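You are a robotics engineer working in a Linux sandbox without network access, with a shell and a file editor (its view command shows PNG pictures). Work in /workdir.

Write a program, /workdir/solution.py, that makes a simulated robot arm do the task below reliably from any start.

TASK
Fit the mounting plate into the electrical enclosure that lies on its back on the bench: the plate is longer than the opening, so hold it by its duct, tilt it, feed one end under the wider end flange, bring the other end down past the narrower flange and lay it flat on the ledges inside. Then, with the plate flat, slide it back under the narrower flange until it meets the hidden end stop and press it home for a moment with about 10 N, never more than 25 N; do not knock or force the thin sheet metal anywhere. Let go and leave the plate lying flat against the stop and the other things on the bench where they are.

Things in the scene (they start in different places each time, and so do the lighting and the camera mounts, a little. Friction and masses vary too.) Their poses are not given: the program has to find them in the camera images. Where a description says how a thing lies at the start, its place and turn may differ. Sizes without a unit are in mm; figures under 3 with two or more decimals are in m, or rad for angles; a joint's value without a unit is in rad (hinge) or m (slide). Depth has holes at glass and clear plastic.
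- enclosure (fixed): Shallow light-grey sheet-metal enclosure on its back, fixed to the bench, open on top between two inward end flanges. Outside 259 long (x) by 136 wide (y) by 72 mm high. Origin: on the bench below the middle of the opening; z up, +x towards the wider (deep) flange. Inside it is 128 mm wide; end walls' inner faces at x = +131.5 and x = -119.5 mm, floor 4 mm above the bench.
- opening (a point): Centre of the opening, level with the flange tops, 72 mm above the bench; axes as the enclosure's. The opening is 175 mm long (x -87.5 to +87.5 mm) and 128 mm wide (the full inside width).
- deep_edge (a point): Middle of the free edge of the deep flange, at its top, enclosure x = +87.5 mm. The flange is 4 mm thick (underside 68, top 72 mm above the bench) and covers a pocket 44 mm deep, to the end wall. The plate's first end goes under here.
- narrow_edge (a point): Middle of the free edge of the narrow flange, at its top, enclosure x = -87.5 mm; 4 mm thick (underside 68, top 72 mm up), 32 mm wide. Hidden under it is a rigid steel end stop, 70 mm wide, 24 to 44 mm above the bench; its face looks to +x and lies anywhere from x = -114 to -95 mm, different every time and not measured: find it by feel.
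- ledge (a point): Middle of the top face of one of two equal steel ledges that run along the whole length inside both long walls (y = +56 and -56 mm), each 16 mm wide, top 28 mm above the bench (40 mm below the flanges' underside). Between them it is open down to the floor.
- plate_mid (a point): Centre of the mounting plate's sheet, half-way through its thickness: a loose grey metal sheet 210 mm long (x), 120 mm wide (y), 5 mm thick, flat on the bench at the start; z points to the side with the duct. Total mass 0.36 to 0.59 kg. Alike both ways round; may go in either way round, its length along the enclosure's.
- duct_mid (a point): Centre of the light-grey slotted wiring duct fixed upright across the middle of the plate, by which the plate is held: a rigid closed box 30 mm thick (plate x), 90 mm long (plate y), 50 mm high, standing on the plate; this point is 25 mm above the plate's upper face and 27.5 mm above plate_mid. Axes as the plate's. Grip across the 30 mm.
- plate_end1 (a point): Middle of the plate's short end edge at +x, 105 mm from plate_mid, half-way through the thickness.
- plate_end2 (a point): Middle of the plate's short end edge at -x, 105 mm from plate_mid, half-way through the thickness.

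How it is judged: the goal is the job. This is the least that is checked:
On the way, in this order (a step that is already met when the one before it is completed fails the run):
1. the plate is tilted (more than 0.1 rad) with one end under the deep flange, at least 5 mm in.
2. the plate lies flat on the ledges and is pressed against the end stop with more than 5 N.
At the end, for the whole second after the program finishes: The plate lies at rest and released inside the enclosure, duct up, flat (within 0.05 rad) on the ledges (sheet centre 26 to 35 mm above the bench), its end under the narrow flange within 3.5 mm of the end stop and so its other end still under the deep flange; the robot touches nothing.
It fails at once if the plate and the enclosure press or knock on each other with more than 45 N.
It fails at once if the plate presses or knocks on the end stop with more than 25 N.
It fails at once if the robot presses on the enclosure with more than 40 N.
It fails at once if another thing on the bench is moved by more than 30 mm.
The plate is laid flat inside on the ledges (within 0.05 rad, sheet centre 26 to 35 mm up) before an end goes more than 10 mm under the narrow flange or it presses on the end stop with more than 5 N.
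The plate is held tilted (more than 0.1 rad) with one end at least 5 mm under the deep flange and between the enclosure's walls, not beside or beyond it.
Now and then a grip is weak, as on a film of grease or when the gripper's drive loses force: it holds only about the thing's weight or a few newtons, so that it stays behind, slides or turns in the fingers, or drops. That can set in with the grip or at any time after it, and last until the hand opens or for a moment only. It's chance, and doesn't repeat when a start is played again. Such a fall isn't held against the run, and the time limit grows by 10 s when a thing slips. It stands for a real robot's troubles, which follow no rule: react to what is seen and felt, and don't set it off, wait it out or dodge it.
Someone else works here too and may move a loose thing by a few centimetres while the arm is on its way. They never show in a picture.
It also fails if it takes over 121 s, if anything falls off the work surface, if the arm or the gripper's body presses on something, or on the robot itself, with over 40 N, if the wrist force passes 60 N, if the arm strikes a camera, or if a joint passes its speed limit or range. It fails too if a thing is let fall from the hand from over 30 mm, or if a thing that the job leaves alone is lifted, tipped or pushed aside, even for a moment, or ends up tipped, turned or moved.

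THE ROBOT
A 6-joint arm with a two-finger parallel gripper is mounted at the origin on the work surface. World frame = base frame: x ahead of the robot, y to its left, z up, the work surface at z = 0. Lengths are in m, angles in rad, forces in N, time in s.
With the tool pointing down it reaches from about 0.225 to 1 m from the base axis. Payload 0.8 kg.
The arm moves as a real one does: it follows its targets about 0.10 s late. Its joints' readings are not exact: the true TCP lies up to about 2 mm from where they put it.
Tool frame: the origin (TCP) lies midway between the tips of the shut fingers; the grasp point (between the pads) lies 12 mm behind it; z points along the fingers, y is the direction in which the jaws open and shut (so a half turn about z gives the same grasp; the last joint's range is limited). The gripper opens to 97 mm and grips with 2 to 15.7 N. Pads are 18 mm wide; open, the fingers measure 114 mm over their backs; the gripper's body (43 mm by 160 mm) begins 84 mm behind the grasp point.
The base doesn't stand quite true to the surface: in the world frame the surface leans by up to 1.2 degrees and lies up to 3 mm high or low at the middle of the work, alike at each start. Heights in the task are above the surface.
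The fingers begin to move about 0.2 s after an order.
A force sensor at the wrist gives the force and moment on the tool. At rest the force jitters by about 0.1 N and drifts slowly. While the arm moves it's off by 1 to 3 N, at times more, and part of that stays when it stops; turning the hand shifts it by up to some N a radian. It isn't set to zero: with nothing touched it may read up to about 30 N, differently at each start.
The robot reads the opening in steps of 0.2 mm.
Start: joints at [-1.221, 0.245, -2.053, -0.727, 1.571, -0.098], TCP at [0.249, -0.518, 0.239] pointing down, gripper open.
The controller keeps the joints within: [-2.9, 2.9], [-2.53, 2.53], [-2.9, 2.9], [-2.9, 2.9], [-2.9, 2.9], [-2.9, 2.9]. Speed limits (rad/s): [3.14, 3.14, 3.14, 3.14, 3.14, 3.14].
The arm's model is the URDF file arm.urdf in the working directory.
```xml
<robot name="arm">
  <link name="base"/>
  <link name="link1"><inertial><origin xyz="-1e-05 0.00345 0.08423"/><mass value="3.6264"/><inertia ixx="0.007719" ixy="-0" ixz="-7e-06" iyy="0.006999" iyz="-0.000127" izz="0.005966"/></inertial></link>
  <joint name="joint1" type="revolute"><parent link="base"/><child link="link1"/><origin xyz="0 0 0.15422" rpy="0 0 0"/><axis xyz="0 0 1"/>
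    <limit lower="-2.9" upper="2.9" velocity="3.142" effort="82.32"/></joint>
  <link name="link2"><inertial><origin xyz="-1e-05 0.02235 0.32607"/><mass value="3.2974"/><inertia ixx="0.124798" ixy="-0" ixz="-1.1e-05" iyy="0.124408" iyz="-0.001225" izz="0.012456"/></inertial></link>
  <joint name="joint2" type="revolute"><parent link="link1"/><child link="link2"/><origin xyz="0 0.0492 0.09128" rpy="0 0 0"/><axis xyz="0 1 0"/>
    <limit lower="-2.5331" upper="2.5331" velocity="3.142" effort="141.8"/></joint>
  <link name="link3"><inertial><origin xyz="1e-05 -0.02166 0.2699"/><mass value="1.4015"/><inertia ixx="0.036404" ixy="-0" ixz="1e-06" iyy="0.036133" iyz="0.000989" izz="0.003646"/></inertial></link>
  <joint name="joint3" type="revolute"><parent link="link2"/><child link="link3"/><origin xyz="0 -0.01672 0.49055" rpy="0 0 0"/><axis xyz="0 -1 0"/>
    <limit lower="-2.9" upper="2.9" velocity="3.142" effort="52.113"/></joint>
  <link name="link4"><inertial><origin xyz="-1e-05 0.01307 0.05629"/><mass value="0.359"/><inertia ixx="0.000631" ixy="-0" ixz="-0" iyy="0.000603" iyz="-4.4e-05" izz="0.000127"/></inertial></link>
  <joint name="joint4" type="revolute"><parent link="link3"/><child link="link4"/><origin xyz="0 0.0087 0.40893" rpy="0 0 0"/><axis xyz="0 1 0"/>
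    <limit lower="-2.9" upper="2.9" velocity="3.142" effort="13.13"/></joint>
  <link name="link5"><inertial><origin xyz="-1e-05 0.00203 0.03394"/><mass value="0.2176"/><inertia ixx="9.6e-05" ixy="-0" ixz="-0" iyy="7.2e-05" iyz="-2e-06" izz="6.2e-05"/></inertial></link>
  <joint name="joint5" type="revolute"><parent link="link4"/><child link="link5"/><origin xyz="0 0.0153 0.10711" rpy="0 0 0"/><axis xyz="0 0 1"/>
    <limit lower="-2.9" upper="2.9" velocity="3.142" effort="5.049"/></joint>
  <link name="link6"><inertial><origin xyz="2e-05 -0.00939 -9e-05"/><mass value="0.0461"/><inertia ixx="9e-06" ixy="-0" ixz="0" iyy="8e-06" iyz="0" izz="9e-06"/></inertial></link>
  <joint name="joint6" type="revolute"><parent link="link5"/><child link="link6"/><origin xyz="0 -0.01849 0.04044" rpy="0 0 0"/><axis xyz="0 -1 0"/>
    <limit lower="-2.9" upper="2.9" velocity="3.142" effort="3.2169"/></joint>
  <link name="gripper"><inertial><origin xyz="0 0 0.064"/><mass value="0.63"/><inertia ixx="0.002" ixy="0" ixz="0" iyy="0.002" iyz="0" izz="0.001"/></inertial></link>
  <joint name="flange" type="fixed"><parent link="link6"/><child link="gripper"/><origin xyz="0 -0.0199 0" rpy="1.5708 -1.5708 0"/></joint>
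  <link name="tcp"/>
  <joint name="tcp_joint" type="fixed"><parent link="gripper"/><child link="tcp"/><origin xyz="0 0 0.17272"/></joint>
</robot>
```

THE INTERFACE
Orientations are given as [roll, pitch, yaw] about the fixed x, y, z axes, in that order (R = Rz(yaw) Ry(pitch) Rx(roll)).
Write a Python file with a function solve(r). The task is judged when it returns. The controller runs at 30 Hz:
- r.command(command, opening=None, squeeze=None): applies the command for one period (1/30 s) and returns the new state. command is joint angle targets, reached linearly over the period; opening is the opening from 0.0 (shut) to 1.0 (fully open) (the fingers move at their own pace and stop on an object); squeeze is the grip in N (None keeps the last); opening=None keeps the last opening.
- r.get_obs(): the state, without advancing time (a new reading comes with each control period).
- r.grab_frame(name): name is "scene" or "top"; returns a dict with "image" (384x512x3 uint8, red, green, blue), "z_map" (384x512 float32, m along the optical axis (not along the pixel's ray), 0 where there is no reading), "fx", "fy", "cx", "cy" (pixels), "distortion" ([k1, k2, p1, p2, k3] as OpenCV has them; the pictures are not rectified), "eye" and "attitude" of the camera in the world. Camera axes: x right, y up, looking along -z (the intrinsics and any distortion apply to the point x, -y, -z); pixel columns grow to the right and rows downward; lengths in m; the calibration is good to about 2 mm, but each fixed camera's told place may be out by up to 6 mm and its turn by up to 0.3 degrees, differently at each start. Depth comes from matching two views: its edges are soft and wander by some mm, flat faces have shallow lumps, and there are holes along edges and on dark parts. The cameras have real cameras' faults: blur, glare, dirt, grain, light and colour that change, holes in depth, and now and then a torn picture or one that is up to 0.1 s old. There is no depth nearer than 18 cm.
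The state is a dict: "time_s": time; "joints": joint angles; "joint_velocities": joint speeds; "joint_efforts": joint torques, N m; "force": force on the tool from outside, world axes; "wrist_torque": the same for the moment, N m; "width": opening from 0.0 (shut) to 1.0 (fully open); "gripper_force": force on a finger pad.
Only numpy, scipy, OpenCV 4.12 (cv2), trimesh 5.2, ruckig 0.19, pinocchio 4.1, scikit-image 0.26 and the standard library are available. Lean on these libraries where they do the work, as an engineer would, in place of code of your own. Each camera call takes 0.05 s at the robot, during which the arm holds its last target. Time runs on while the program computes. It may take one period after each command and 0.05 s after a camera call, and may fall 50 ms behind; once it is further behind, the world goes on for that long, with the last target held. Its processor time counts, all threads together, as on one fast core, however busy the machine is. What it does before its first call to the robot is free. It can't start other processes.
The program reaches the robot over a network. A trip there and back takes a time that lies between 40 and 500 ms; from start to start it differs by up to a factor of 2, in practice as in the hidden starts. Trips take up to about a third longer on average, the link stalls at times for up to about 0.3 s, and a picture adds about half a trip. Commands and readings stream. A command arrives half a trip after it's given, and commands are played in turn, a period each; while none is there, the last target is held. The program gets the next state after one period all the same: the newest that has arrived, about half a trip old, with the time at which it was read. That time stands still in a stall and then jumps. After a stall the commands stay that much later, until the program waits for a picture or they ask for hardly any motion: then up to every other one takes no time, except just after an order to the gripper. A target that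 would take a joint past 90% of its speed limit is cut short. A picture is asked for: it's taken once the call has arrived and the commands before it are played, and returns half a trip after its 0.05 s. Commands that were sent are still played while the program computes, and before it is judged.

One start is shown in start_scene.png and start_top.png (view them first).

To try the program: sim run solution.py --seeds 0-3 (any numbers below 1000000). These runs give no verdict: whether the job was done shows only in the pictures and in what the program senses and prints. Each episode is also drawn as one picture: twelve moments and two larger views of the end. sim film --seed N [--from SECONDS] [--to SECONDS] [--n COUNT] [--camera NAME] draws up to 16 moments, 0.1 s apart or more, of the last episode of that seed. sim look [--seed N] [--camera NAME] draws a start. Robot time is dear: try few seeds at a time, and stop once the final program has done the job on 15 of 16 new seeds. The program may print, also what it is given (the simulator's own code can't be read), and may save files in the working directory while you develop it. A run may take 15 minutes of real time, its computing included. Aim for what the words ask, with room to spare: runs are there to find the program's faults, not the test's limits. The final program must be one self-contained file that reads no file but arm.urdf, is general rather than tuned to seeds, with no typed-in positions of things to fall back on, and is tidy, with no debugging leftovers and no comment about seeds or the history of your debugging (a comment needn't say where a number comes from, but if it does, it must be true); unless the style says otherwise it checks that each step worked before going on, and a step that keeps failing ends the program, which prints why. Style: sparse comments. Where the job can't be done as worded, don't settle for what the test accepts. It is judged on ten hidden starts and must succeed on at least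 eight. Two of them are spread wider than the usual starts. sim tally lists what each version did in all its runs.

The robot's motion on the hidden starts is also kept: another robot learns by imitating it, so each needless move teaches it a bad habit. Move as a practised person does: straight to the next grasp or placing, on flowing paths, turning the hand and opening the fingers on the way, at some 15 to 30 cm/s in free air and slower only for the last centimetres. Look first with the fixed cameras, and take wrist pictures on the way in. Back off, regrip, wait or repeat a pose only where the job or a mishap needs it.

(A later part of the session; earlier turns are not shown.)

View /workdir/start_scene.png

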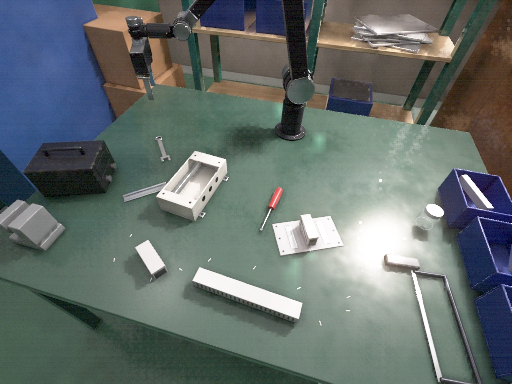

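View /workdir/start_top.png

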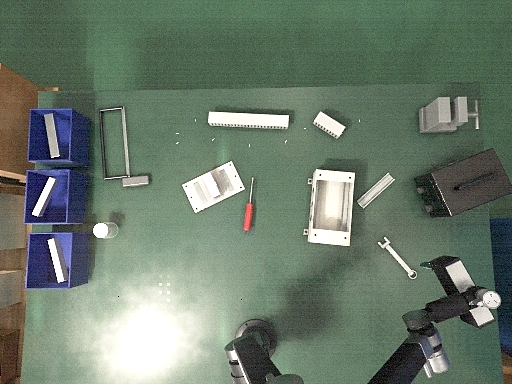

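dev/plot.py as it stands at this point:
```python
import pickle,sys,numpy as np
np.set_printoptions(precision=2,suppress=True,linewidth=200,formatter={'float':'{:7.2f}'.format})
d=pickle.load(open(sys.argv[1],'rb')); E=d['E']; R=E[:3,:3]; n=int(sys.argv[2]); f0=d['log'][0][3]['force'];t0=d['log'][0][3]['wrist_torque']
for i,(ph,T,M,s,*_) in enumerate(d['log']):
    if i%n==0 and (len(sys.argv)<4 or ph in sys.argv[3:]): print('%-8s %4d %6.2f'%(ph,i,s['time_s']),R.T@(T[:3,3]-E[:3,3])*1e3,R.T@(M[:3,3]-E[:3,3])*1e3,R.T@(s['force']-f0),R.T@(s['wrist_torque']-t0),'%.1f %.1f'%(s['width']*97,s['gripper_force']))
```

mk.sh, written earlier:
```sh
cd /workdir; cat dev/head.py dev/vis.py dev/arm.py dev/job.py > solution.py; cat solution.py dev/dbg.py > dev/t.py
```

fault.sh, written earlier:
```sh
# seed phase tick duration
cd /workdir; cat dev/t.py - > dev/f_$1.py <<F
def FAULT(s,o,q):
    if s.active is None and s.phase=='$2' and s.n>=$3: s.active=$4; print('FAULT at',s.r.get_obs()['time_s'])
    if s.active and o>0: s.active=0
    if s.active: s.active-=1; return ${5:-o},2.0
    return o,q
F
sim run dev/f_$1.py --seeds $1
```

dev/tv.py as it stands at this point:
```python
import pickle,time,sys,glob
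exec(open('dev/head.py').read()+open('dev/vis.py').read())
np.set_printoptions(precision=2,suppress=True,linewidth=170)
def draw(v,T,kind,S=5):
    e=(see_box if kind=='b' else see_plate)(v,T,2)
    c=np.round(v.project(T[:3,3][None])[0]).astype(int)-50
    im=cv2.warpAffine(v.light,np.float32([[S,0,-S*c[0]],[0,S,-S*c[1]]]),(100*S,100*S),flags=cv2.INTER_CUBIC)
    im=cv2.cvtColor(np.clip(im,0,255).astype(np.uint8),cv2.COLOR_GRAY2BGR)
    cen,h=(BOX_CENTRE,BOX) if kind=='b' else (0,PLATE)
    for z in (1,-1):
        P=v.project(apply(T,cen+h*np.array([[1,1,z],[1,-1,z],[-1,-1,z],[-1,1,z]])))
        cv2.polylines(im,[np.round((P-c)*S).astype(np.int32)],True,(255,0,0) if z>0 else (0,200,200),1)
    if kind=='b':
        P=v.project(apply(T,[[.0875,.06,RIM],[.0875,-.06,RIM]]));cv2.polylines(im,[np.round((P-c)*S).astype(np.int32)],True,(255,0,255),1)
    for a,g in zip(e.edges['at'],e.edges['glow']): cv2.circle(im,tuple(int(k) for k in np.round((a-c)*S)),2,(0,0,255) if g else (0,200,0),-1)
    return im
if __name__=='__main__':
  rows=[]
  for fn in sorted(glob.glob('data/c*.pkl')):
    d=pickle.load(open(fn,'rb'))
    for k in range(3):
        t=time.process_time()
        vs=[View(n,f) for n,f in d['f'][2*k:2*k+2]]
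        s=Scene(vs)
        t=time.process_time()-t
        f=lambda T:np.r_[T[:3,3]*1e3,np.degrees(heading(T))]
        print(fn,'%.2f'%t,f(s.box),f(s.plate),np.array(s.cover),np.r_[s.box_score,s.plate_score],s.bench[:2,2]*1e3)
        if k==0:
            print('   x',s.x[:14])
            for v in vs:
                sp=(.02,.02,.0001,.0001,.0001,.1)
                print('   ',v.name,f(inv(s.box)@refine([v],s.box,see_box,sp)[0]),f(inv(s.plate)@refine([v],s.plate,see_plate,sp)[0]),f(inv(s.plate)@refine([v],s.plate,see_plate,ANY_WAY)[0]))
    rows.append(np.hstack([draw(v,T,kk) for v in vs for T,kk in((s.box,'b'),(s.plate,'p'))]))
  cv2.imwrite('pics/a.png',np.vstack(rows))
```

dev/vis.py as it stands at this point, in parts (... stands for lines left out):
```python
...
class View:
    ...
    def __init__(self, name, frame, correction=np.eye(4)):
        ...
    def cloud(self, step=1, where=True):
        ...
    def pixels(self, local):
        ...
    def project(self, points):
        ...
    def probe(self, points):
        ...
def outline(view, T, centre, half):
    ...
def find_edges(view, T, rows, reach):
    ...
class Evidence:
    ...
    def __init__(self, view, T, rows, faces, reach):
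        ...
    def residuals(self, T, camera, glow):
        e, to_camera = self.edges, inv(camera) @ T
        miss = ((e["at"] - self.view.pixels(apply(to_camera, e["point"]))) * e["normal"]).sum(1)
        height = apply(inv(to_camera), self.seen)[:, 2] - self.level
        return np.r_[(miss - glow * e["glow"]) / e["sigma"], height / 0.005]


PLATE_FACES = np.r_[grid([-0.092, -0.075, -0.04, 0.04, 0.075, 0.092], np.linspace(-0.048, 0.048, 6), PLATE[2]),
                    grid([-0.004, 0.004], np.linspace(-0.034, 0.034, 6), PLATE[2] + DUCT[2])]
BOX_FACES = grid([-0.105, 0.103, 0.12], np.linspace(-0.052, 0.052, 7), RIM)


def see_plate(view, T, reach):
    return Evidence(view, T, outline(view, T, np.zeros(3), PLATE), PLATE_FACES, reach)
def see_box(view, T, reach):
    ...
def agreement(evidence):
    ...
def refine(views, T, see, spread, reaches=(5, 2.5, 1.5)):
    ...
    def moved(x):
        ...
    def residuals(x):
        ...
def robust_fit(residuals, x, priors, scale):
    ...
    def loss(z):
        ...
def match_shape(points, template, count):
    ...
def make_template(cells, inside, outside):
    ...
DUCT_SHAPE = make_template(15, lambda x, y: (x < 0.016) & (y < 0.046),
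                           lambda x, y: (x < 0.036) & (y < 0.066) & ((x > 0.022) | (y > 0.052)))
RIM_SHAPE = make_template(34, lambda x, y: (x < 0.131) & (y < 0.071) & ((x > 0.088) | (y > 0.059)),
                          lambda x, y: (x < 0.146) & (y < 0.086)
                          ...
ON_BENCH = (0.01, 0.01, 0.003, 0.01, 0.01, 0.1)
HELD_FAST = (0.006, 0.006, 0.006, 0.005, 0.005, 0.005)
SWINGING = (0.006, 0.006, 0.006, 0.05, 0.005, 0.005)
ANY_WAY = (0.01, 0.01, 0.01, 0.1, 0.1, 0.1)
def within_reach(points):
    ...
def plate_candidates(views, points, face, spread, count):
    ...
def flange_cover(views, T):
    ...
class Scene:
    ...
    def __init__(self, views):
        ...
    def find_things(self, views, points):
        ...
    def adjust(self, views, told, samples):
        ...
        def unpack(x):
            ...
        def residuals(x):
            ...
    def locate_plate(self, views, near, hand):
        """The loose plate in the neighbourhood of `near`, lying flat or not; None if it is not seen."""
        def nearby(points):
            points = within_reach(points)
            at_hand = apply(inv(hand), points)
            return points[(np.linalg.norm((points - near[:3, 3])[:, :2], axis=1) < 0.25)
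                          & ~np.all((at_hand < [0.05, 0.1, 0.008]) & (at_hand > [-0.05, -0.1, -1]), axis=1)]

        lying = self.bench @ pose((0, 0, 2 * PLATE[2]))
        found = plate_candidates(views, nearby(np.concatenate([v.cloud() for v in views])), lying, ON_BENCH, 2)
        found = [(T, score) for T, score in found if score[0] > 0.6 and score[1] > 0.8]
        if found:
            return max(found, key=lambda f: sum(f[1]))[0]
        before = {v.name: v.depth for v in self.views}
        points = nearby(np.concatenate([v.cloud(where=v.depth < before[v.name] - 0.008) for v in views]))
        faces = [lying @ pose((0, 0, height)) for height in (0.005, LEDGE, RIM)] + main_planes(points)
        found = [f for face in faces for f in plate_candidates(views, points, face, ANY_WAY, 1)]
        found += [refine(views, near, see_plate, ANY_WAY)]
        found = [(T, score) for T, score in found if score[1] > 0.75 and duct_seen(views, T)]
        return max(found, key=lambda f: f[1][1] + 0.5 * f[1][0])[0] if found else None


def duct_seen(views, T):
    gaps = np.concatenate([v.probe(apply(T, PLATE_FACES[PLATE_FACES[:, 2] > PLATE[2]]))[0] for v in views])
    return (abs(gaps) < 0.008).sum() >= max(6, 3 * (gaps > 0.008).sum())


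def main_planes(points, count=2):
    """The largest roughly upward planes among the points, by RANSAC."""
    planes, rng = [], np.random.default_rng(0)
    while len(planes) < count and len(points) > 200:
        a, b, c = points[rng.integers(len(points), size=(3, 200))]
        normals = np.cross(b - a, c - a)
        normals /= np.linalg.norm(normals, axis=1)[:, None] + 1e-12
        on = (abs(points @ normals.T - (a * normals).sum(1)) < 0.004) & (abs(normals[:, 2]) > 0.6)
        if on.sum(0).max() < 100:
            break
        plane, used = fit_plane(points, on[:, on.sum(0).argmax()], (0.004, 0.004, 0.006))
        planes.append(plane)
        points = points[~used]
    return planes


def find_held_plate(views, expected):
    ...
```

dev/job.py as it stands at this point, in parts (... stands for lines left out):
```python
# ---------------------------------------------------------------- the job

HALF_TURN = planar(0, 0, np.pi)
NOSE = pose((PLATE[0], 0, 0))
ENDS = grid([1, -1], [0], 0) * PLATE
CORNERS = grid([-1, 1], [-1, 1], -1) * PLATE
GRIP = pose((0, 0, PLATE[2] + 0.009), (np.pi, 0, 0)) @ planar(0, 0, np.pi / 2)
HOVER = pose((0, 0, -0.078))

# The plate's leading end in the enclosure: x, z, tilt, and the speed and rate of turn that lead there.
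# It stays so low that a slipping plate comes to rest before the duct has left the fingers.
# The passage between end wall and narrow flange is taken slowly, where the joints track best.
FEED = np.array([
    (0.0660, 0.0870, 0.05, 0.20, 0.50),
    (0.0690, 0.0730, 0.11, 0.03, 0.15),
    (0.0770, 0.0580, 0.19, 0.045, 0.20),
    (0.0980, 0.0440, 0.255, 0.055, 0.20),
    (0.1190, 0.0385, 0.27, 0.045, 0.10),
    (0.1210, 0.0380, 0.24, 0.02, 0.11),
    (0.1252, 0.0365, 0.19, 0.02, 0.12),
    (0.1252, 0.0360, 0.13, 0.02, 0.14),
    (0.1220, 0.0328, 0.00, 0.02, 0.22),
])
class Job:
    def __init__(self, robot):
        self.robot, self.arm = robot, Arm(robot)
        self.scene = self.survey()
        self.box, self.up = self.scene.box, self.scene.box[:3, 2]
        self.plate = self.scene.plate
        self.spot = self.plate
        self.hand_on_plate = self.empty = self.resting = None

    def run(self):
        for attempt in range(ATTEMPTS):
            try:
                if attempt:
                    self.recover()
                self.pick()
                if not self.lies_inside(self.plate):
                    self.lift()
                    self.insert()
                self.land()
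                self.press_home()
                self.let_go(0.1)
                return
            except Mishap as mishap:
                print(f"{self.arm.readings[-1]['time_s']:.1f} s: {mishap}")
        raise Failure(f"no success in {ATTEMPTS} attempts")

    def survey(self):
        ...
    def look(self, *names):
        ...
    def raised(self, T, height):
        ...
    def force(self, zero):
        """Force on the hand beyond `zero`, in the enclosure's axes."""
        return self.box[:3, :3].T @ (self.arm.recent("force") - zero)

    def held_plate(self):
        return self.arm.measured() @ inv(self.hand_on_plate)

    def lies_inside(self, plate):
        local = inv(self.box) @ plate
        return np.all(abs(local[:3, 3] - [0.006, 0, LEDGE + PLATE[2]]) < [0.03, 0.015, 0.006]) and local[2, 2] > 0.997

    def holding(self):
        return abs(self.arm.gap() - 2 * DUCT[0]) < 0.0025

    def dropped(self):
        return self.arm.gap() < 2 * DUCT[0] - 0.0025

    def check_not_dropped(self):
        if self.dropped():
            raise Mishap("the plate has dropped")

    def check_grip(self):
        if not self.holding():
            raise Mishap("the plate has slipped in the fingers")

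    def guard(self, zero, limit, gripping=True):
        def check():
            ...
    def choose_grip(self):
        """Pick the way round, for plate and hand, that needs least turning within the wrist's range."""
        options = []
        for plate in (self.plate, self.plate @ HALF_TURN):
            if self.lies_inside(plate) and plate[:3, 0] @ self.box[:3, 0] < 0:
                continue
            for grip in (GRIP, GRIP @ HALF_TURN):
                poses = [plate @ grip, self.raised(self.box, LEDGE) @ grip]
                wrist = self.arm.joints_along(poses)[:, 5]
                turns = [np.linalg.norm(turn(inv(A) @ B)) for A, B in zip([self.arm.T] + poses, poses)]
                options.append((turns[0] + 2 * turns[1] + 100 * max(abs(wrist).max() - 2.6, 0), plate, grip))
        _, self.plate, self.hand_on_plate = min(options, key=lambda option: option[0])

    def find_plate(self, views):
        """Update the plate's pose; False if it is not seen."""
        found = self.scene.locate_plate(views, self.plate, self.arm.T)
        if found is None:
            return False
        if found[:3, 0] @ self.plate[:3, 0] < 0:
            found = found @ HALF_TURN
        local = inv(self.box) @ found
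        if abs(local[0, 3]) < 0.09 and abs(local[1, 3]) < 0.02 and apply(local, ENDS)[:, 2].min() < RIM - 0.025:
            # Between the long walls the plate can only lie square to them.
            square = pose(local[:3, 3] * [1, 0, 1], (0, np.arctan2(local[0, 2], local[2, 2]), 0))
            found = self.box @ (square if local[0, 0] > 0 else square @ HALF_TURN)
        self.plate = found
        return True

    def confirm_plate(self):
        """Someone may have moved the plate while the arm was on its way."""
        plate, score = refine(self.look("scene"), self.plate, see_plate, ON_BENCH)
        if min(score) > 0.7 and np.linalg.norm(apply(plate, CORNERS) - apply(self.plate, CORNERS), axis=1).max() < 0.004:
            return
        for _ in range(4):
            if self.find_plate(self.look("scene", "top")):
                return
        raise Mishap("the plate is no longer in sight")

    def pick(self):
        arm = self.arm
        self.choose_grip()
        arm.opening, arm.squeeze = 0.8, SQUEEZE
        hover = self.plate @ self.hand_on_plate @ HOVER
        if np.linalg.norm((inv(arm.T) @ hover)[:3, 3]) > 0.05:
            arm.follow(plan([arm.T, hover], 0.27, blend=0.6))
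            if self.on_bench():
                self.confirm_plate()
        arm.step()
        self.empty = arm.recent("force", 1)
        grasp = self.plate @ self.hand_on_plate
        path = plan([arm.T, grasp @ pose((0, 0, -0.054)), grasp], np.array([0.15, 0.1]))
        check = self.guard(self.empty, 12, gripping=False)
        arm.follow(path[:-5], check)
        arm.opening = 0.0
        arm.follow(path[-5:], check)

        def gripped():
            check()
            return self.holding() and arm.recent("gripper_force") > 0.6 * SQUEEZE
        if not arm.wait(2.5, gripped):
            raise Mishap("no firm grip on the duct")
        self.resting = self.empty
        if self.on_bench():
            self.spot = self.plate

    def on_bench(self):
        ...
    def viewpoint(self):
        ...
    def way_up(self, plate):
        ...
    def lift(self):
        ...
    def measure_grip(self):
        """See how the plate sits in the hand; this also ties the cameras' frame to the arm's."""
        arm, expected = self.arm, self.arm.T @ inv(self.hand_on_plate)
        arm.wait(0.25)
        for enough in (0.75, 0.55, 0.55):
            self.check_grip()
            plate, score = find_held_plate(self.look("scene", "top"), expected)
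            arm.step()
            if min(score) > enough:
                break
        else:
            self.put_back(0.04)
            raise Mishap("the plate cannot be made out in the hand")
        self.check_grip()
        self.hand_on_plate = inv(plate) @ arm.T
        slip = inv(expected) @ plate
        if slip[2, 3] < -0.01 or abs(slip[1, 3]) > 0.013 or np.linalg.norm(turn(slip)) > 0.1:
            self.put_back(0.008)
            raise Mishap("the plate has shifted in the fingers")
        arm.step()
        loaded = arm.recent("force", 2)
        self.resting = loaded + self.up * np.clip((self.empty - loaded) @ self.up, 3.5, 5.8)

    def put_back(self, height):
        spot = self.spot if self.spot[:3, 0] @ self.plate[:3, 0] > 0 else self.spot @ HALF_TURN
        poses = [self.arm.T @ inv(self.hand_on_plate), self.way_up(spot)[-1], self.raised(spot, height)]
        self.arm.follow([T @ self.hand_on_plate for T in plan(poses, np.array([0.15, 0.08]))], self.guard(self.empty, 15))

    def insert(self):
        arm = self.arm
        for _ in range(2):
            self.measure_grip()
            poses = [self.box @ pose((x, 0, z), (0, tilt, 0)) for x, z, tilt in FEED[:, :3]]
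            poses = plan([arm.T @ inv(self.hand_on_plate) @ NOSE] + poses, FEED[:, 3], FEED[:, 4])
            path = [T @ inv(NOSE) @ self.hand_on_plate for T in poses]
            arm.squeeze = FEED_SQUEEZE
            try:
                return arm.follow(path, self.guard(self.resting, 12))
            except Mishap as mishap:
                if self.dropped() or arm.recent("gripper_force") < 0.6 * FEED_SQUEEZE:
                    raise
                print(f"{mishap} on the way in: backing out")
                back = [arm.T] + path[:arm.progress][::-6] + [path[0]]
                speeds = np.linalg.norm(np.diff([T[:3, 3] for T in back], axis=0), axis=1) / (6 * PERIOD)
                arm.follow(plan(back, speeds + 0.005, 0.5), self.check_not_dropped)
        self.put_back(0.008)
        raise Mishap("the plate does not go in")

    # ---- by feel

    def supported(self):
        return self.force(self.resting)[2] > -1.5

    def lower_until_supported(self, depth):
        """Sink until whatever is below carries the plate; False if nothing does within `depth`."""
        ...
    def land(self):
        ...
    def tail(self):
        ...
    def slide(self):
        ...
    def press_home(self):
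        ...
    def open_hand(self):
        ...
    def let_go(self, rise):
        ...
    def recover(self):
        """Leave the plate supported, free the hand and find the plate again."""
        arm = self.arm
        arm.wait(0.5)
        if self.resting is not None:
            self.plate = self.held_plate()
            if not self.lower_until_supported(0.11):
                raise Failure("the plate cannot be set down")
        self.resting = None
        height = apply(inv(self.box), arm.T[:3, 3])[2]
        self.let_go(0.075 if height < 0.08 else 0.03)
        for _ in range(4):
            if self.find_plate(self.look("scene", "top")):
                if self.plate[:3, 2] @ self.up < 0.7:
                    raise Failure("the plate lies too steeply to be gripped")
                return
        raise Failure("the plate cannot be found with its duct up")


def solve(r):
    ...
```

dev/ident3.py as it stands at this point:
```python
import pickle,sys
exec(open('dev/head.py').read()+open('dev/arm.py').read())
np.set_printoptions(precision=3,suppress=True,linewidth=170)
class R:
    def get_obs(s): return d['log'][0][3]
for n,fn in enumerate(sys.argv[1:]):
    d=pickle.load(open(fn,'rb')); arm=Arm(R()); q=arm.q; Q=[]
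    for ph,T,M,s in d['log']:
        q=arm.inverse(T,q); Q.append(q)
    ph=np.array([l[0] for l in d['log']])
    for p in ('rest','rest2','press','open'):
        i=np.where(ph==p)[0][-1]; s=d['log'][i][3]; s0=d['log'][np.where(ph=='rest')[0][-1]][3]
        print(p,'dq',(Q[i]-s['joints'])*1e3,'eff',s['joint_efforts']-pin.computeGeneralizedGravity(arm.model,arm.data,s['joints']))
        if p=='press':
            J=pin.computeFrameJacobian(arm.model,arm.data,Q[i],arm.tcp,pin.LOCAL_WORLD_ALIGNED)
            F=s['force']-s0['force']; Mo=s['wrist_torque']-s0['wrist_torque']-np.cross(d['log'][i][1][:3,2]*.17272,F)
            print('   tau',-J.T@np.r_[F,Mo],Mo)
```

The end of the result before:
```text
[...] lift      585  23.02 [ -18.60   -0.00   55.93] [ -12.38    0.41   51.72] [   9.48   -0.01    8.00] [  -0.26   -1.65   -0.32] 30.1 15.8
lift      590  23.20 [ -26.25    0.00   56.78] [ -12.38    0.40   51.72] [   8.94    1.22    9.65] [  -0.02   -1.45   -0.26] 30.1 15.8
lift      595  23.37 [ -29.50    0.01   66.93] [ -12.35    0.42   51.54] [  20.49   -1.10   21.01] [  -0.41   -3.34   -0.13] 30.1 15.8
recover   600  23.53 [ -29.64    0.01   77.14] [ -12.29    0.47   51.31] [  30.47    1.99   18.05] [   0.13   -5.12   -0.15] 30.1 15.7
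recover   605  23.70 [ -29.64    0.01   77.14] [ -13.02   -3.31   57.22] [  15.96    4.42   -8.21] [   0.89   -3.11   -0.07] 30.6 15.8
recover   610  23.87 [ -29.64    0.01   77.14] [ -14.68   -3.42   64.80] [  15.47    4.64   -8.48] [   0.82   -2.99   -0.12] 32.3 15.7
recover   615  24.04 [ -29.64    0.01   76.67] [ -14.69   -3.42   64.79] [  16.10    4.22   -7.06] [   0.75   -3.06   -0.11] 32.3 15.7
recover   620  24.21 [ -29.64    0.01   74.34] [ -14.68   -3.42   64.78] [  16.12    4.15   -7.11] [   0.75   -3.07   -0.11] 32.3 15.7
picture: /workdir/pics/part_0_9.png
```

```bash
cd /workdir; python - <<'E'
s=open('dev/vis.py').read()
a=s.index("        found = [f for face in faces"); b=s.index("def main_planes")
s=s[:a]+'''        found = [T for face in faces for T, _ in plate_candidates(views, points, face, ANY_WAY, 1)]
        found += [refine(views, near, see_plate, ANY_WAY)[0]]
        found = [T for T in map(self.settled, found) if T is not None and depth_support(views, T) > 20]
        return max(found, key=lambda T: depth_support(views, T), default=None)

    def settled(self, plate):
        """The pose squared up if it lies between the long walls; None if bench or enclosure rule it out."""
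        local = inv(self.box) @ plate
        low = apply(local, ENDS)[:, 2].min()
        over_box = np.all(abs(local[:3, 3] - BOX_CENTRE)[:2] < BOX[:2])
        if apply(local, CORNERS)[:, 2].min() < -0.008 or over_box and local[2, 3] < LEDGE - 0.004:
            return None
        if over_box and abs(local[1, 3]) < 0.02 and low < RIM - 0.025:
            square = pose(local[:3, 3] * [1, 0, 1], (0, np.arctan2(local[0, 2], local[2, 2]), 0))
            return self.box @ (square if local[0, 0] > 0 else square @ HALF_TURN)
        return plate


def depth_support(views, T):
    """Depth samples that meet the plate's faces, less twice those that look through them; 0 without the duct."""
    gaps = np.array([v.probe(apply(T, PLATE_FACES))[0] for v in views])
    votes = (abs(gaps) < 0.008) - 2 * (gaps > 0.008)
    return votes.sum() if votes[:, PLATE_FACES[:, 2] > PLATE[2]].sum() >= 4 else 0


'''+s[b:]
s=s.replace('''PLATE_FACES = np.r_''','''HALF_TURN = planar(0, 0, np.pi)
ENDS = grid([1, -1], [0], 0) * PLATE
CORNERS = grid([-1, 1], [-1, 1], -1) * PLATE
PLATE_FACES = np.r_''')
open('dev/vis.py','w').write(s)

s=open('dev/job.py').read()
s=s.replace('HALF_TURN = planar(0, 0, np.pi)\n','').replace('ENDS = grid([1, -1], [0], 0) * PLATE\nCORNERS = grid([-1, 1], [-1, 1], -1) * PLATE\n','')
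a=s.index("        if found[:3, 0] @ self.plate"); b=s.index("    def confirm_plate")
s=s[:a]+'''        self.plate = found if found[:3, 0] @ self.plate[:3, 0] > 0 else found @ HALF_TURN
        return True

'''+s[b:]
s=s.replace('''                if not self.lies_inside(self.plate):
                    self.lift()
                    self.insert()
''','''                if self.started_in(self.plate):
                    self.resume_feed()
                else:
                    self.lift()
                    self.insert()
''')
a=s.index("    def lies_inside"); b=s.index("    def holding")
s=s[:a]+'''    def started_in(self, plate):
        """Whether the plate lies between the walls with its end towards the deep flange down on the ledges."""
        local = inv(self.box) @ plate
        x, y, z = max(apply(local, ENDS), key=lambda end: end[0])
        return 0.03 < x < END_WALL + 0.01 and abs(y) < 0.01 and abs(z - LEDGE - PLATE[2]) < 0.01

'''+s[b:]
s=s.replace("if self.lies_inside(plate) and plate","if self.started_in(plate) and plate")
s=s.replace('''        _, self.plate, self.hand_on_plate = min(options, key=lambda option: option[0])
''','''        _, self.plate, grip = min(options, key=lambda option: option[0])
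        self.hand_on_plate = pose((-self.camera_shift * self.started_in(self.plate), 0, 0)) @ grip
''')
s=s.replace('''        self.hand_on_plate = self.empty = self.resting = None
''','''        self.hand_on_plate = self.empty = self.resting = None
        self.camera_shift = 0.0
''')
s=s.replace("arm.opening, arm.squeeze = 0.8, SQUEEZE","arm.squeeze = SQUEEZE")
s=s.replace('''        arm.step()
        loaded =''','''        self.camera_shift = slip[0, 3]
        arm.step()
        loaded =''')
a=s.index("    def insert(self)"); b=s.index("    # ---- by feel")
s=s[:a]+'''    def feed_path(self, rows):
        poses = [self.box @ pose((x, 0, z), (0, tilt, 0)) for x, z, tilt in rows[:, :3]]
        poses = plan([self.arm.T @ inv(self.hand_on_plate) @ NOSE] + poses, rows[:, 3], rows[:, 4])
        return [T @ inv(NOSE) @ self.hand_on_plate for T in poses]

    def check_feed(self):
        """A plate that has sagged in the fingers may be pushed back up them; anything more is a jam."""
        force = self.force(self.resting)
        if np.hypot(*force[:2]) > 10 or not -13 < force[2] < 20:
            raise Mishap("unexpected contact")
        self.check_grip()

    def insert(self):
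        arm = self.arm
        for _ in range(2):
            self.measure_grip()
            path = self.feed_path(FEED)
            arm.squeeze = FEED_SQUEEZE
            try:
                return arm.follow(path, self.check_feed)
            except Mishap as mishap:
                nose = apply(inv(self.box) @ self.held_plate(), ENDS[0])[0]
                if self.dropped() or arm.recent("gripper_force") < 0.6 * FEED_SQUEEZE or nose > FLANGE_EDGE:
                    raise
                print(f"{mishap} on the way in: backing out")
                back = [arm.T] + path[:arm.progress][::-6] + [path[0]]
                speeds = np.linalg.norm(np.diff([T[:3, 3] for T in back], axis=0), axis=1) / (6 * PERIOD)
                arm.follow(plan(back, speeds + 0.005, 0.5), self.check_free)
        self.put_back(0.008)
        raise Mishap("the plate does not go in")

    def check_free(self):
        if self.dropped() or self.force(self.resting)[2] < -13:
            raise Mishap("the plate does not come back out")

    def resume_feed(self):
        """Carry on from where the plate has come to lie in the enclosure."""
        nose = inv(self.box) @ self.plate @ NOSE
        x, z, tilt = nose[0, 3], nose[2, 3], turn(nose)[1]
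        if tilt < 0.04:
            return
        rows = FEED[(FEED[:, 0] > max(x, FLANGE_EDGE)) | (FEED[:, 2] < 0.2)]
        if tilt < 0.17:
            rows[:, 2] = np.minimum(rows[:, 2], tilt)
        self.arm.squeeze = FEED_SQUEEZE
        self.arm.follow(self.feed_path(np.r_[[(x, z + 0.008, tilt, 0.03, 0.2)], rows]), self.check_feed)

'''+s[b:]
s=s.replace('''    def check_not_dropped(self):
        if self.dropped():
            raise Mishap("the plate has dropped")

''','')
s=s.replace("self.let_go(0.075 if height < 0.08 else 0.03)","self.let_go(np.clip(0.145 - height, 0.02, 0.09))")
open('dev/job.py','w').write(s)
s=open('dev/head.py').read()
s=s.replace('15.7, 9.0','15.7, 8.0')
open('dev/head.py','w').write(s)
E
sh dev/mk.sh; sh dev/fault.sh 9 insert 30 3; sh dev/fault.sh 1 insert 36 999 0.4; sh dev/fault.sh 12 insert 28 4;  sh dev/fault.sh 14 insert 14 999; sh dev/fault.sh 15 insert 50 999 0.4
```

```text
seed 9: ran (37.13 s, 0.39 s of it while the program computed)
  peaks (forces smoothed over 0.04 s; joint_speed as a share of its limit): {'wrist_N': 16.33, 'joint_speed': 0.56}; upsets: ['plate was moved 22 mm at 4.0 s']
  printed:
    file 500_267 box [ 500.1 -267.8] -163 plate [529.2 246.4] 132 pics 2
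    found True [ -159.5  -477.5     2.7     1.3    -0.7 -1147.8]
    8.5 s: the plate has slipped in the fingers
    found True [ -159.1  -477.      3.3     2.9     0.4 -1146.9]
    held [-1.9  0.6  1.5  1.7  2.9 -2.2] 0.95 0.98
    18.1 s: the plate has slipped in the fingers
    found True [ -50.5 -132.8    2.9   -4.8   -1.4   24.9]
    held [-2.8  2.2  0.3  2.1  5.5  3.5] 0.98 0.97
    FAULT at 26.8333
    pressed home: 11.9 N at the wrist, the plate's end at x = -106 mm
    pick@0.9 confirm_plate@4.5 lift@7.5 recover@8.5 let_go@9.0 pick@11.1 confirm_plate@11.9 lift@14.0 insert@16.4 measure_grip@16.4 recover@18.1 let_go@18.6 pick@20.6 confirm_plate@21.6 lift@23.8 insert@24.8 measure_grip@24.8 land@30.5 press_home@31.2 let_go@33.6
    clear wall/flange/entry/side [ 3.9  5.   1.9 -0.7] Fins 20.5
    seat Fmax [12.2  1.2 15.1] Fmin [ 1.  -1.5  9.5] padmin 0.0
seed 9 drawn, picture: /workdir/pics/film_38_9.png
1 run
seed 1: ran (30.39 s, 0.62 s of it while the program computed)
  peaks (forces smoothed over 0.04 s; joint_speed as a share of its limit): {'wrist_N': 17.42, 'joint_speed': 0.39}
  printed:
    file 542_162 box [ 542.7 -163. ] -152 plate [578.7 185.3] 100 pics 2
    held [ 0.8 -1.9 -0.3 -2.2  3.2  0.8] 1.00 0.93
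    FAULT at 11.9333
    12.7 s: the plate has slipped in the fingers
    found True [-35.9   0.   59.3  -0.  296.1   0. ]
    pressed home: 11.5 N at the wrist, the plate's end at x = -113 mm
    pick@1.3 confirm_plate@4.8 lift@7.4 insert@9.4 measure_grip@9.4 recover@12.7 let_go@13.2 pick@15.8 land@22.3 press_home@23.2 let_go@26.2
    clear wall/flange/entry/side [   7.6 1000.     1.4    1.4] Fins 5.9
    seat Fmax [11.9  0.6 12.1] Fmin [-1.  -7.6 -5.4] padmin 0.0
seed 1 drawn, picture: /workdir/pics/film_39_1.png
1 run
seed 12: ran (21.79 s, 0.39 s of it while the program computed)
  peaks (forces smoothed over 0.04 s; joint_speed as a share of its limit): {'wrist_N': 16.51, 'joint_speed': 0.65}
  printed:
    file 560_226 box [ 560.4 -226.5] 160 plate [520. 247.] 89 pics 2
    held [ 0.2  1.1 -3.4 -1.1  1.2  0.2] 1.00 0.94
    FAULT at 11.55
    pressed home: 12.2 N at the wrist, the plate's end at x = -97 mm
    pick@1.1 confirm_plate@4.8 lift@7.3 insert@9.3 measure_grip@9.3 land@15.7 press_home@16.3 let_go@17.9
    clear wall/flange/entry/side [4.2 5.3 3.9 1.9] Fins 5.8
    seat Fmax [12.4  1.  12.4] Fmin [-0.2 -1.  -4.4] padmin 2.0
seed 12 drawn, picture: /workdir/pics/film_40_12.png
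1 run
seed 14: ran (23.82 s, 0.34 s of it while the program computed)
  peaks (forces smoothed over 0.04 s; joint_speed as a share of its limit): {'wrist_N': 17.43, 'joint_speed': 0.33}
  printed:
    file 480_184 box [ 480.9 -184.9] -157 plate [606.8 148.6] 72 pics 2
    held [-0.7 -1.2 -0.2 -0.6  3.5  0.1] 1.00 0.92
    FAULT at 9.975
    pressing failed (4.3 N, end at x = -103 mm)
    pressed home: 11.9 N at the wrist, the plate's end at x = -103 mm
    pick@1.0 confirm_plate@4.4 lift@6.8 insert@8.4 measure_grip@8.4 land@14.4 press_home@15.0 let_go@20.0
    clear wall/flange/entry/side [3.5 6.4 3.  2.1] Fins 10.8
    seat Fmax [12.4  1.7 12.3] Fmin [-2.4 -4.7 -5.4] padmin 0.0
seed 14 drawn, picture: /workdir/pics/film_41_14.png
1 run
seed 15: ran (26.67 s, 0.61 s of it while the program computed)
  peaks (forces smoothed over 0.04 s; joint_speed as a share of its limit): {'wrist_N': 16.77, 'joint_speed': 0.43}
  printed:
    file 440_286 box [440.7 286.1] 151 plate [ 518.5 -277.1] 132 pics 2
    held [ 0.4 -1.4  1.3 -1.3  0.2 -0.7] 1.00 0.95
    FAULT at 10.8417
    11.6 s: the plate has slipped in the fingers
    found True [-19.6   0.   57.8  -0.  262.    0. ]
    pressed home: 12.0 N at the wrist, the plate's end at x = -94 mm
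    pick@1.1 confirm_plate@3.1 lift@5.4 insert@8.0 measure_grip@8.0 recover@11.6 let_go@12.1 pick@14.4 land@20.8 press_home@21.4 let_go@23.0
    clear wall/flange/entry/side [   8.2 1000.     2.4    2.4] Fins 5.8
    seat Fmax [12.3  2.4 12.7] Fmin [-1.  -0.7 -4.3] padmin 0.0
seed 15 drawn, picture: /workdir/pics/film_42_15.png
1 run
```

```bash
cd /workdir; python dev/plot.py data/r_500_267.pkl 3 | sed -n '42,72p;118,150p'; sim tally | tail -30
```

View /workdir/pics/film_38_9.png

```text
pick      123   6.08 [-159.86 -477.58   61.50] [-181.66 -482.13   91.55] [  -0.66   -0.79    0.35] [  -0.09    0.34   -0.02] 97.1 0.0
pick      126   6.18 [-159.42 -477.43   51.24] [-174.92 -481.85   85.21] [   0.22   -1.61   -0.71] [  -0.09    0.29   -0.03] 97.1 0.0
pick      129   6.29 [-159.37 -477.39   41.21] [-165.41 -481.46   73.47] [   0.76   -1.04   -0.02] [  -0.09    0.26   -0.02] 97.1 0.0
pick      132   6.38 [-159.36 -477.39   31.44] [-161.80 -481.26   63.52] [   1.06   -0.91   -1.50] [  -0.09    0.27   -0.02] 97.1 0.0
pick      135   6.49 [-159.40 -477.43   22.44] [-160.70 -481.07   51.96] [  -1.35   -1.93    0.25] [  -0.10    0.29   -0.02] 97.1 0.0
pick      138   6.58 [-159.45 -477.49   16.43] [-160.20 -480.15   42.25] [   0.38   -1.62   -0.81] [  -0.09    0.30   -0.03] 97.1 0.0
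pick      141   6.67 [-159.47 -477.52   14.37] [-159.87 -479.25   33.78] [   0.45   -2.86    0.27] [  -0.09    0.29   -0.03] 97.1 0.0
pick      144   6.78 [-159.48 -477.52   14.21] [-159.48 -478.38   23.58] [   0.57   -0.43   -0.91] [  -0.08    0.29   -0.02] 97.1 0.0
pick      147   6.88 [-159.48 -477.52   14.21] [-158.86 -477.88   16.19] [   0.46   -0.80   -0.44] [  -0.09    0.29   -0.02] 97.1 0.0
pick      150   6.98 [-159.48 -477.52   14.21] [-158.73 -477.67   13.73] [   0.52   -1.09    0.21] [  -0.10    0.29   -0.02] 97.1 0.0
pick      153   7.08 [-159.48 -477.52   14.21] [-158.98 -477.60   13.76] [   0.44   -0.76   -0.24] [  -0.09    0.29   -0.02] 89.9 0.0
pick      156   7.17 [-159.48 -477.52   14.21] [-159.00 -477.59   13.77] [   0.49   -0.97    0.08] [  -0.09    0.29   -0.02] 78.4 0.0
pick      159   7.29 [-159.48 -477.52   14.21] [-159.00 -477.59   13.77] [   0.38   -0.87    0.09] [  -0.09    0.29   -0.02] 60.0 0.0
pick      162   7.38 [-159.48 -477.52   14.21] [-159.00 -477.59   13.77] [   0.28   -0.79   -0.06] [  -0.10    0.29   -0.02] 46.4 0.0
pick      165   7.48 [-159.48 -477.52   14.21] [-159.01 -477.59   13.78] [   0.53   -0.74    0.00] [  -0.09    0.30   -0.02] 31.6 0.0
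pick      168   7.55 [-159.48 -477.52   14.21] [-159.02 -477.49   13.78] [   0.52   -0.92    0.25] [  -0.20    0.25   -0.04] 30.1 15.7
lift      171   7.67 [-159.48 -477.53   15.18] [-159.03 -477.50   13.79] [   0.45   -0.73    0.43] [  -0.18    0.25   -0.04] 30.1 15.7
lift      174   7.78 [-159.51 -477.57   21.63] [-159.02 -477.49   13.78] [   0.45   -0.67    0.40] [  -0.19    0.24    0.01] 30.1 15.7
lift      177   7.85 [-159.55 -477.62   35.44] [-159.02 -477.49   13.78] [   0.32   -0.82    0.51] [  -0.18    0.24    0.01] 30.1 15.7
lift      180   7.98 [-159.55 -477.60   50.74] [-158.67 -477.48   13.85] [  -0.39   -0.88   -1.79] [  -0.19    0.34   -0.01] 30.1 15.7
lift      183   8.07 [-159.38 -477.23   61.49] [-157.93 -477.46   18.44] [  -0.81   -0.50   -1.86] [  -0.08    0.29   -0.02] 30.1 15.7
lift      186   8.18 [-158.78 -475.66   67.74] [-159.07 -477.70   33.52] [   0.32   -0.01   -2.04] [  -0.28    0.21   -0.03] 30.1 15.7
lift      189   8.29 [-157.48 -471.98   72.12] [-159.48 -477.79   48.47] [   1.00   -0.33   -0.03] [  -0.14    0.27   -0.02] 29.9 15.7
lift      192   8.38 [-155.49 -466.20   75.81] [-159.67 -477.42   59.68] [   0.41   -0.61   -0.43] [  -0.12    0.28   -0.03] 14.1 0.0
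lift      195   8.47 [-154.49 -463.26   77.34] [-159.68 -476.11   67.07] [   0.72   -1.39    0.57] [  -0.10    0.29   -0.01] 2.2 0.0
recover   198   8.57 [-154.49 -463.26   77.34] [-159.53 -472.90   72.13] [   0.55   -0.86    0.47] [  -0.11    0.31   -0.03] 0.5 0.0
recover   201   8.68 [-154.49 -463.26   77.34] [-156.89 -467.14   75.62] [   0.24   -1.28   -0.28] [  -0.08    0.28   -0.03] 0.5 0.0
recover   204   8.78 [-154.49 -463.26   77.34] [-155.18 -463.40   77.41] [   0.47   -1.10    0.25] [  -0.08    0.28   -0.03] 0.5 0.0
recover   207   8.88 [-154.49 -463.26   77.34] [-154.76 -462.76   77.52] [   0.03   -1.29   -0.24] [  -0.10    0.29   -0.02] 0.5 0.0
recover   210   8.97 [-154.49 -463.26   77.34] [-154.72 -462.76   77.50] [   0.34   -0.99   -0.19] [  -0.09    0.30   -0.03] 0.5 0.0
let_go    213   9.08 [-154.49 -463.26   77.34] [-154.67 -462.76   77.48] [   0.34   -1.13   -0.11] [  -0.09    0.30   -0.03] 0.5 0.0
lift      351  14.76 [-156.53 -469.70   73.69] [-157.81 -477.30   51.10] [   0.42   -0.70   -5.24] [  -0.10    0.32   -0.02] 30.1 15.7
lift      354  14.85 [-154.16 -462.74   77.54] [-157.75 -477.37   61.01] [  -0.03   -0.23   -3.30] [  -0.09    0.30   -0.02] 30.1 15.7
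lift      357  14.93 [-150.99 -453.39   81.11] [-157.70 -477.38   66.91] [  -0.12   -1.56   -4.95] [  -0.21    0.29   -0.02] 30.1 15.7
lift      360  15.05 [-147.07 -441.70   84.41] [-158.57 -473.37   73.38] [  -1.06   -2.73   -5.45] [  -0.16    0.36   -0.03] 30.1 15.7
lift      363  15.16 [-142.40 -427.75   87.45] [-157.16 -465.57   78.16] [  -0.04   -0.36   -4.64] [  -0.14    0.32   -0.03] 30.1 15.7
lift      366  15.26 [-137.01 -411.60   90.24] [-153.91 -456.19   81.64] [   0.30   -1.20   -6.57] [  -0.15    0.30   -0.03] 30.1 15.7
lift      369  15.32 [-130.91 -393.32   92.76] [-151.75 -449.69   83.60] [  -0.11   -1.04   -5.88] [  -0.16    0.32   -0.04] 30.1 15.7
lift      372  15.44 [-124.13 -372.96   95.04] [-146.34 -433.17   87.56] [   0.50   -1.15   -7.21] [  -0.17    0.31   -0.06] 30.1 15.7
lift      375  15.56 [-116.70 -350.60   97.06] [-140.02 -414.62   90.72] [   1.48   -2.74   -4.75] [  -0.18    0.32   -0.06] 30.1 15.7
lift      378  15.66 [-108.62 -326.29   98.84] [-133.64 -396.42   92.99] [   1.22   -2.70   -3.46] [  -0.20    0.32   -0.07] 30.1 15.7
lift      381  15.75 [ -99.92 -300.11  100.38] [-127.27 -377.89   94.93] [   1.57   -1.67   -3.60] [  -0.21    0.32   -0.08] 30.1 15.7
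lift      384  15.85 [ -90.62 -272.12  101.69] [-120.06 -355.69   97.07] [   1.26   -0.72   -3.37] [  -0.22    0.32   -0.10] 30.1 15.7
lift      387  15.95 [ -80.74 -242.37  102.75] [-112.17 -331.67   98.92] [   0.65   -1.16   -4.52] [  -0.25    0.31   -0.11] 30.1 15.7
lift      390  16.06 [ -70.33 -211.05  103.59] [-102.90 -303.48  100.65] [   0.96   -1.38   -4.16] [  -0.26    0.30   -0.13] 30.1 15.7
lift      393  16.15 [ -60.78 -182.29  104.17] [ -94.55 -277.93  101.93] [   0.21   -1.32   -4.86] [  -0.29    0.30   -0.15] 30.1 15.7
lift      396  16.25 [ -55.21 -165.51  104.44] [ -85.23 -248.22  103.37] [  -1.19   -0.96   -4.94] [  -0.29    0.30   -0.16] 30.1 15.7
lift      399  16.34 [ -53.83 -161.36  104.50] [ -74.92 -220.17  103.83] [  -0.31   -1.12   -5.29] [  -0.26    0.32   -0.17] 30.1 15.7
measure_grip  402  16.45 [ -53.80 -161.26  104.50] [ -61.15 -190.13  103.51] [   1.11   -2.57   -5.55] [  -0.19    0.14   -0.19] 30.1 15.7
measure_grip  405  16.56 [ -53.80 -161.26  104.50] [ -54.49 -169.57  105.19] [   1.05    1.81   -5.79] [  -0.11    0.19   -0.20] 30.1 15.7
measure_grip  408  16.66 [ -53.80 -161.26  104.50] [ -52.76 -163.27  105.91] [   1.24    0.20   -4.94] [  -0.22    0.20   -0.21] 30.1 15.7
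insert    411  17.41 [ -53.79 -161.17  104.50] [ -53.75 -161.30  104.51] [   1.11   -0.60   -5.27] [  -0.32    0.24   -0.21] 30.1 15.7
insert    414  17.51 [ -53.42 -157.29  104.55] [ -53.74 -161.28  104.49] [   1.20   -0.68   -5.26] [  -0.31    0.24   -0.21] 30.1 15.7
insert    417  17.61 [ -51.93 -141.68  104.70] [ -53.76 -161.27  104.49] [   0.96   -0.64   -5.29] [  -0.34    0.24   -0.21] 30.1 8.0
insert    420  17.72 [ -49.33 -115.20  104.87] [ -53.72 -160.69  104.52] [   1.20   -1.00   -5.34] [  -0.38    0.24   -0.21] 30.1 8.0
insert    423  17.81 [ -46.47  -87.14  104.89] [ -53.19 -155.92  104.52] [   2.18   -2.03   -3.36] [  -0.43    0.07   -0.23] 30.1 8.0
insert    426  17.92 [ -43.80  -61.94  104.72] [ -52.68 -140.27  105.49] [   2.12   -0.97   -3.08] [  -0.35    0.27   -0.20] 30.1 8.0
insert    429  18.01 [ -41.58  -41.90  104.41] [ -51.01 -118.94  106.07] [   1.33    0.73   -0.11] [  -0.32    0.26   -0.21] 9.1 0.0
insert    432  18.12 [ -40.69  -34.08  104.24] [ -48.52  -88.17  106.82] [   3.91    0.71   -1.29] [  -0.28    0.25   -0.21] 1.0 0.0
recover   435  18.22 [ -40.69  -34.08  104.24] [ -45.54  -62.26  106.68] [   1.74   -1.50    0.37] [  -0.27    0.24   -0.22] 0.5 0.0
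recover   438  18.31 [ -40.69  -34.08  104.24] [ -43.18  -43.08  106.32] [   1.52   -1.81    0.87] [  -0.24    0.24   -0.22] 0.5 0.0
recover   441  18.41 [ -40.69  -34.08  104.24] [ -41.35  -33.42  105.37] [   1.59    0.28    0.01] [  -0.24    0.23   -0.21] 0.5 0.0
recover   444  18.51 [ -40.69  -34.08  104.24] [ -40.88  -32.84  104.85] [   1.22   -1.02   -0.02] [  -0.30    0.24   -0.21] 0.5 0.0
recover   447  18.60 [ -40.69  -34.08  104.24] [ -40.83  -32.89  104.79] [   0.89   -0.79   -0.07] [  -0.30    0.24   -0.21] 0.5 0.0
versions 1-13: 25 runs
version 14, dev/f_9.py: 1 runs, on seeds 9; peak wrist force 34 N, highest fall 0 mm, largest shift of a thing to be left alone 0 mm
version 15, dev/f_0.py: 1 runs, on seeds 0; peak wrist force 17 N, highest fall 0 mm, largest shift of a thing to be left alone 0 mm
version 16, dev/f_1.py: 1 runs, on seeds 1; peak wrist force 17 N, highest fall 0 mm, largest shift of a thing to be left alone 0 mm
version 17, dev/t.py: 6 runs, on seeds 12-17; peak wrist force 18 N, highest fall 0 mm, largest shift of a thing to be left alone 0 mm
version 18, dev/f_2.py: 1 runs, on seeds 2; peak wrist force 18 N, highest fall 0 mm, largest shift of a thing to be left alone 0 mm
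version 19, dev/f_9.py: 1 runs, on seeds 9; peak wrist force 63 N, highest fall 4 mm, largest shift of a thing to be left alone 0 mm
version 20, dev/f_1.py: 1 runs, on seeds 1; peak wrist force 17 N, highest fall 0 mm, largest shift of a thing to be left alone 0 mm
version 21, dev/f_9.py: 1 runs, on seeds 9; peak wrist force 16 N, highest fall 33 mm, largest shift of a thing to be left alone 0 mm
version 22, dev/f_1.py: 1 runs, on seeds 1; peak wrist force 17 N, highest fall 0 mm, largest shift of a thing to be left alone 0 mm
version 23, dev/f_12.py: 1 runs, on seeds 12; peak wrist force 16 N, highest fall 0 mm, largest shift of a thing to be left alone 0 mm
version 24, dev/f_14.py: 1 runs, on seeds 14; peak wrist force 17 N, highest fall 0 mm, largest shift of a thing to be left alone 0 mm
version 25, dev/f_15.py: 1 runs, on seeds 15; peak wrist force 17 N, highest fall 0 mm, largest shift of a thing to be left alone 0 mm
The program as it stands hasn't run.
```

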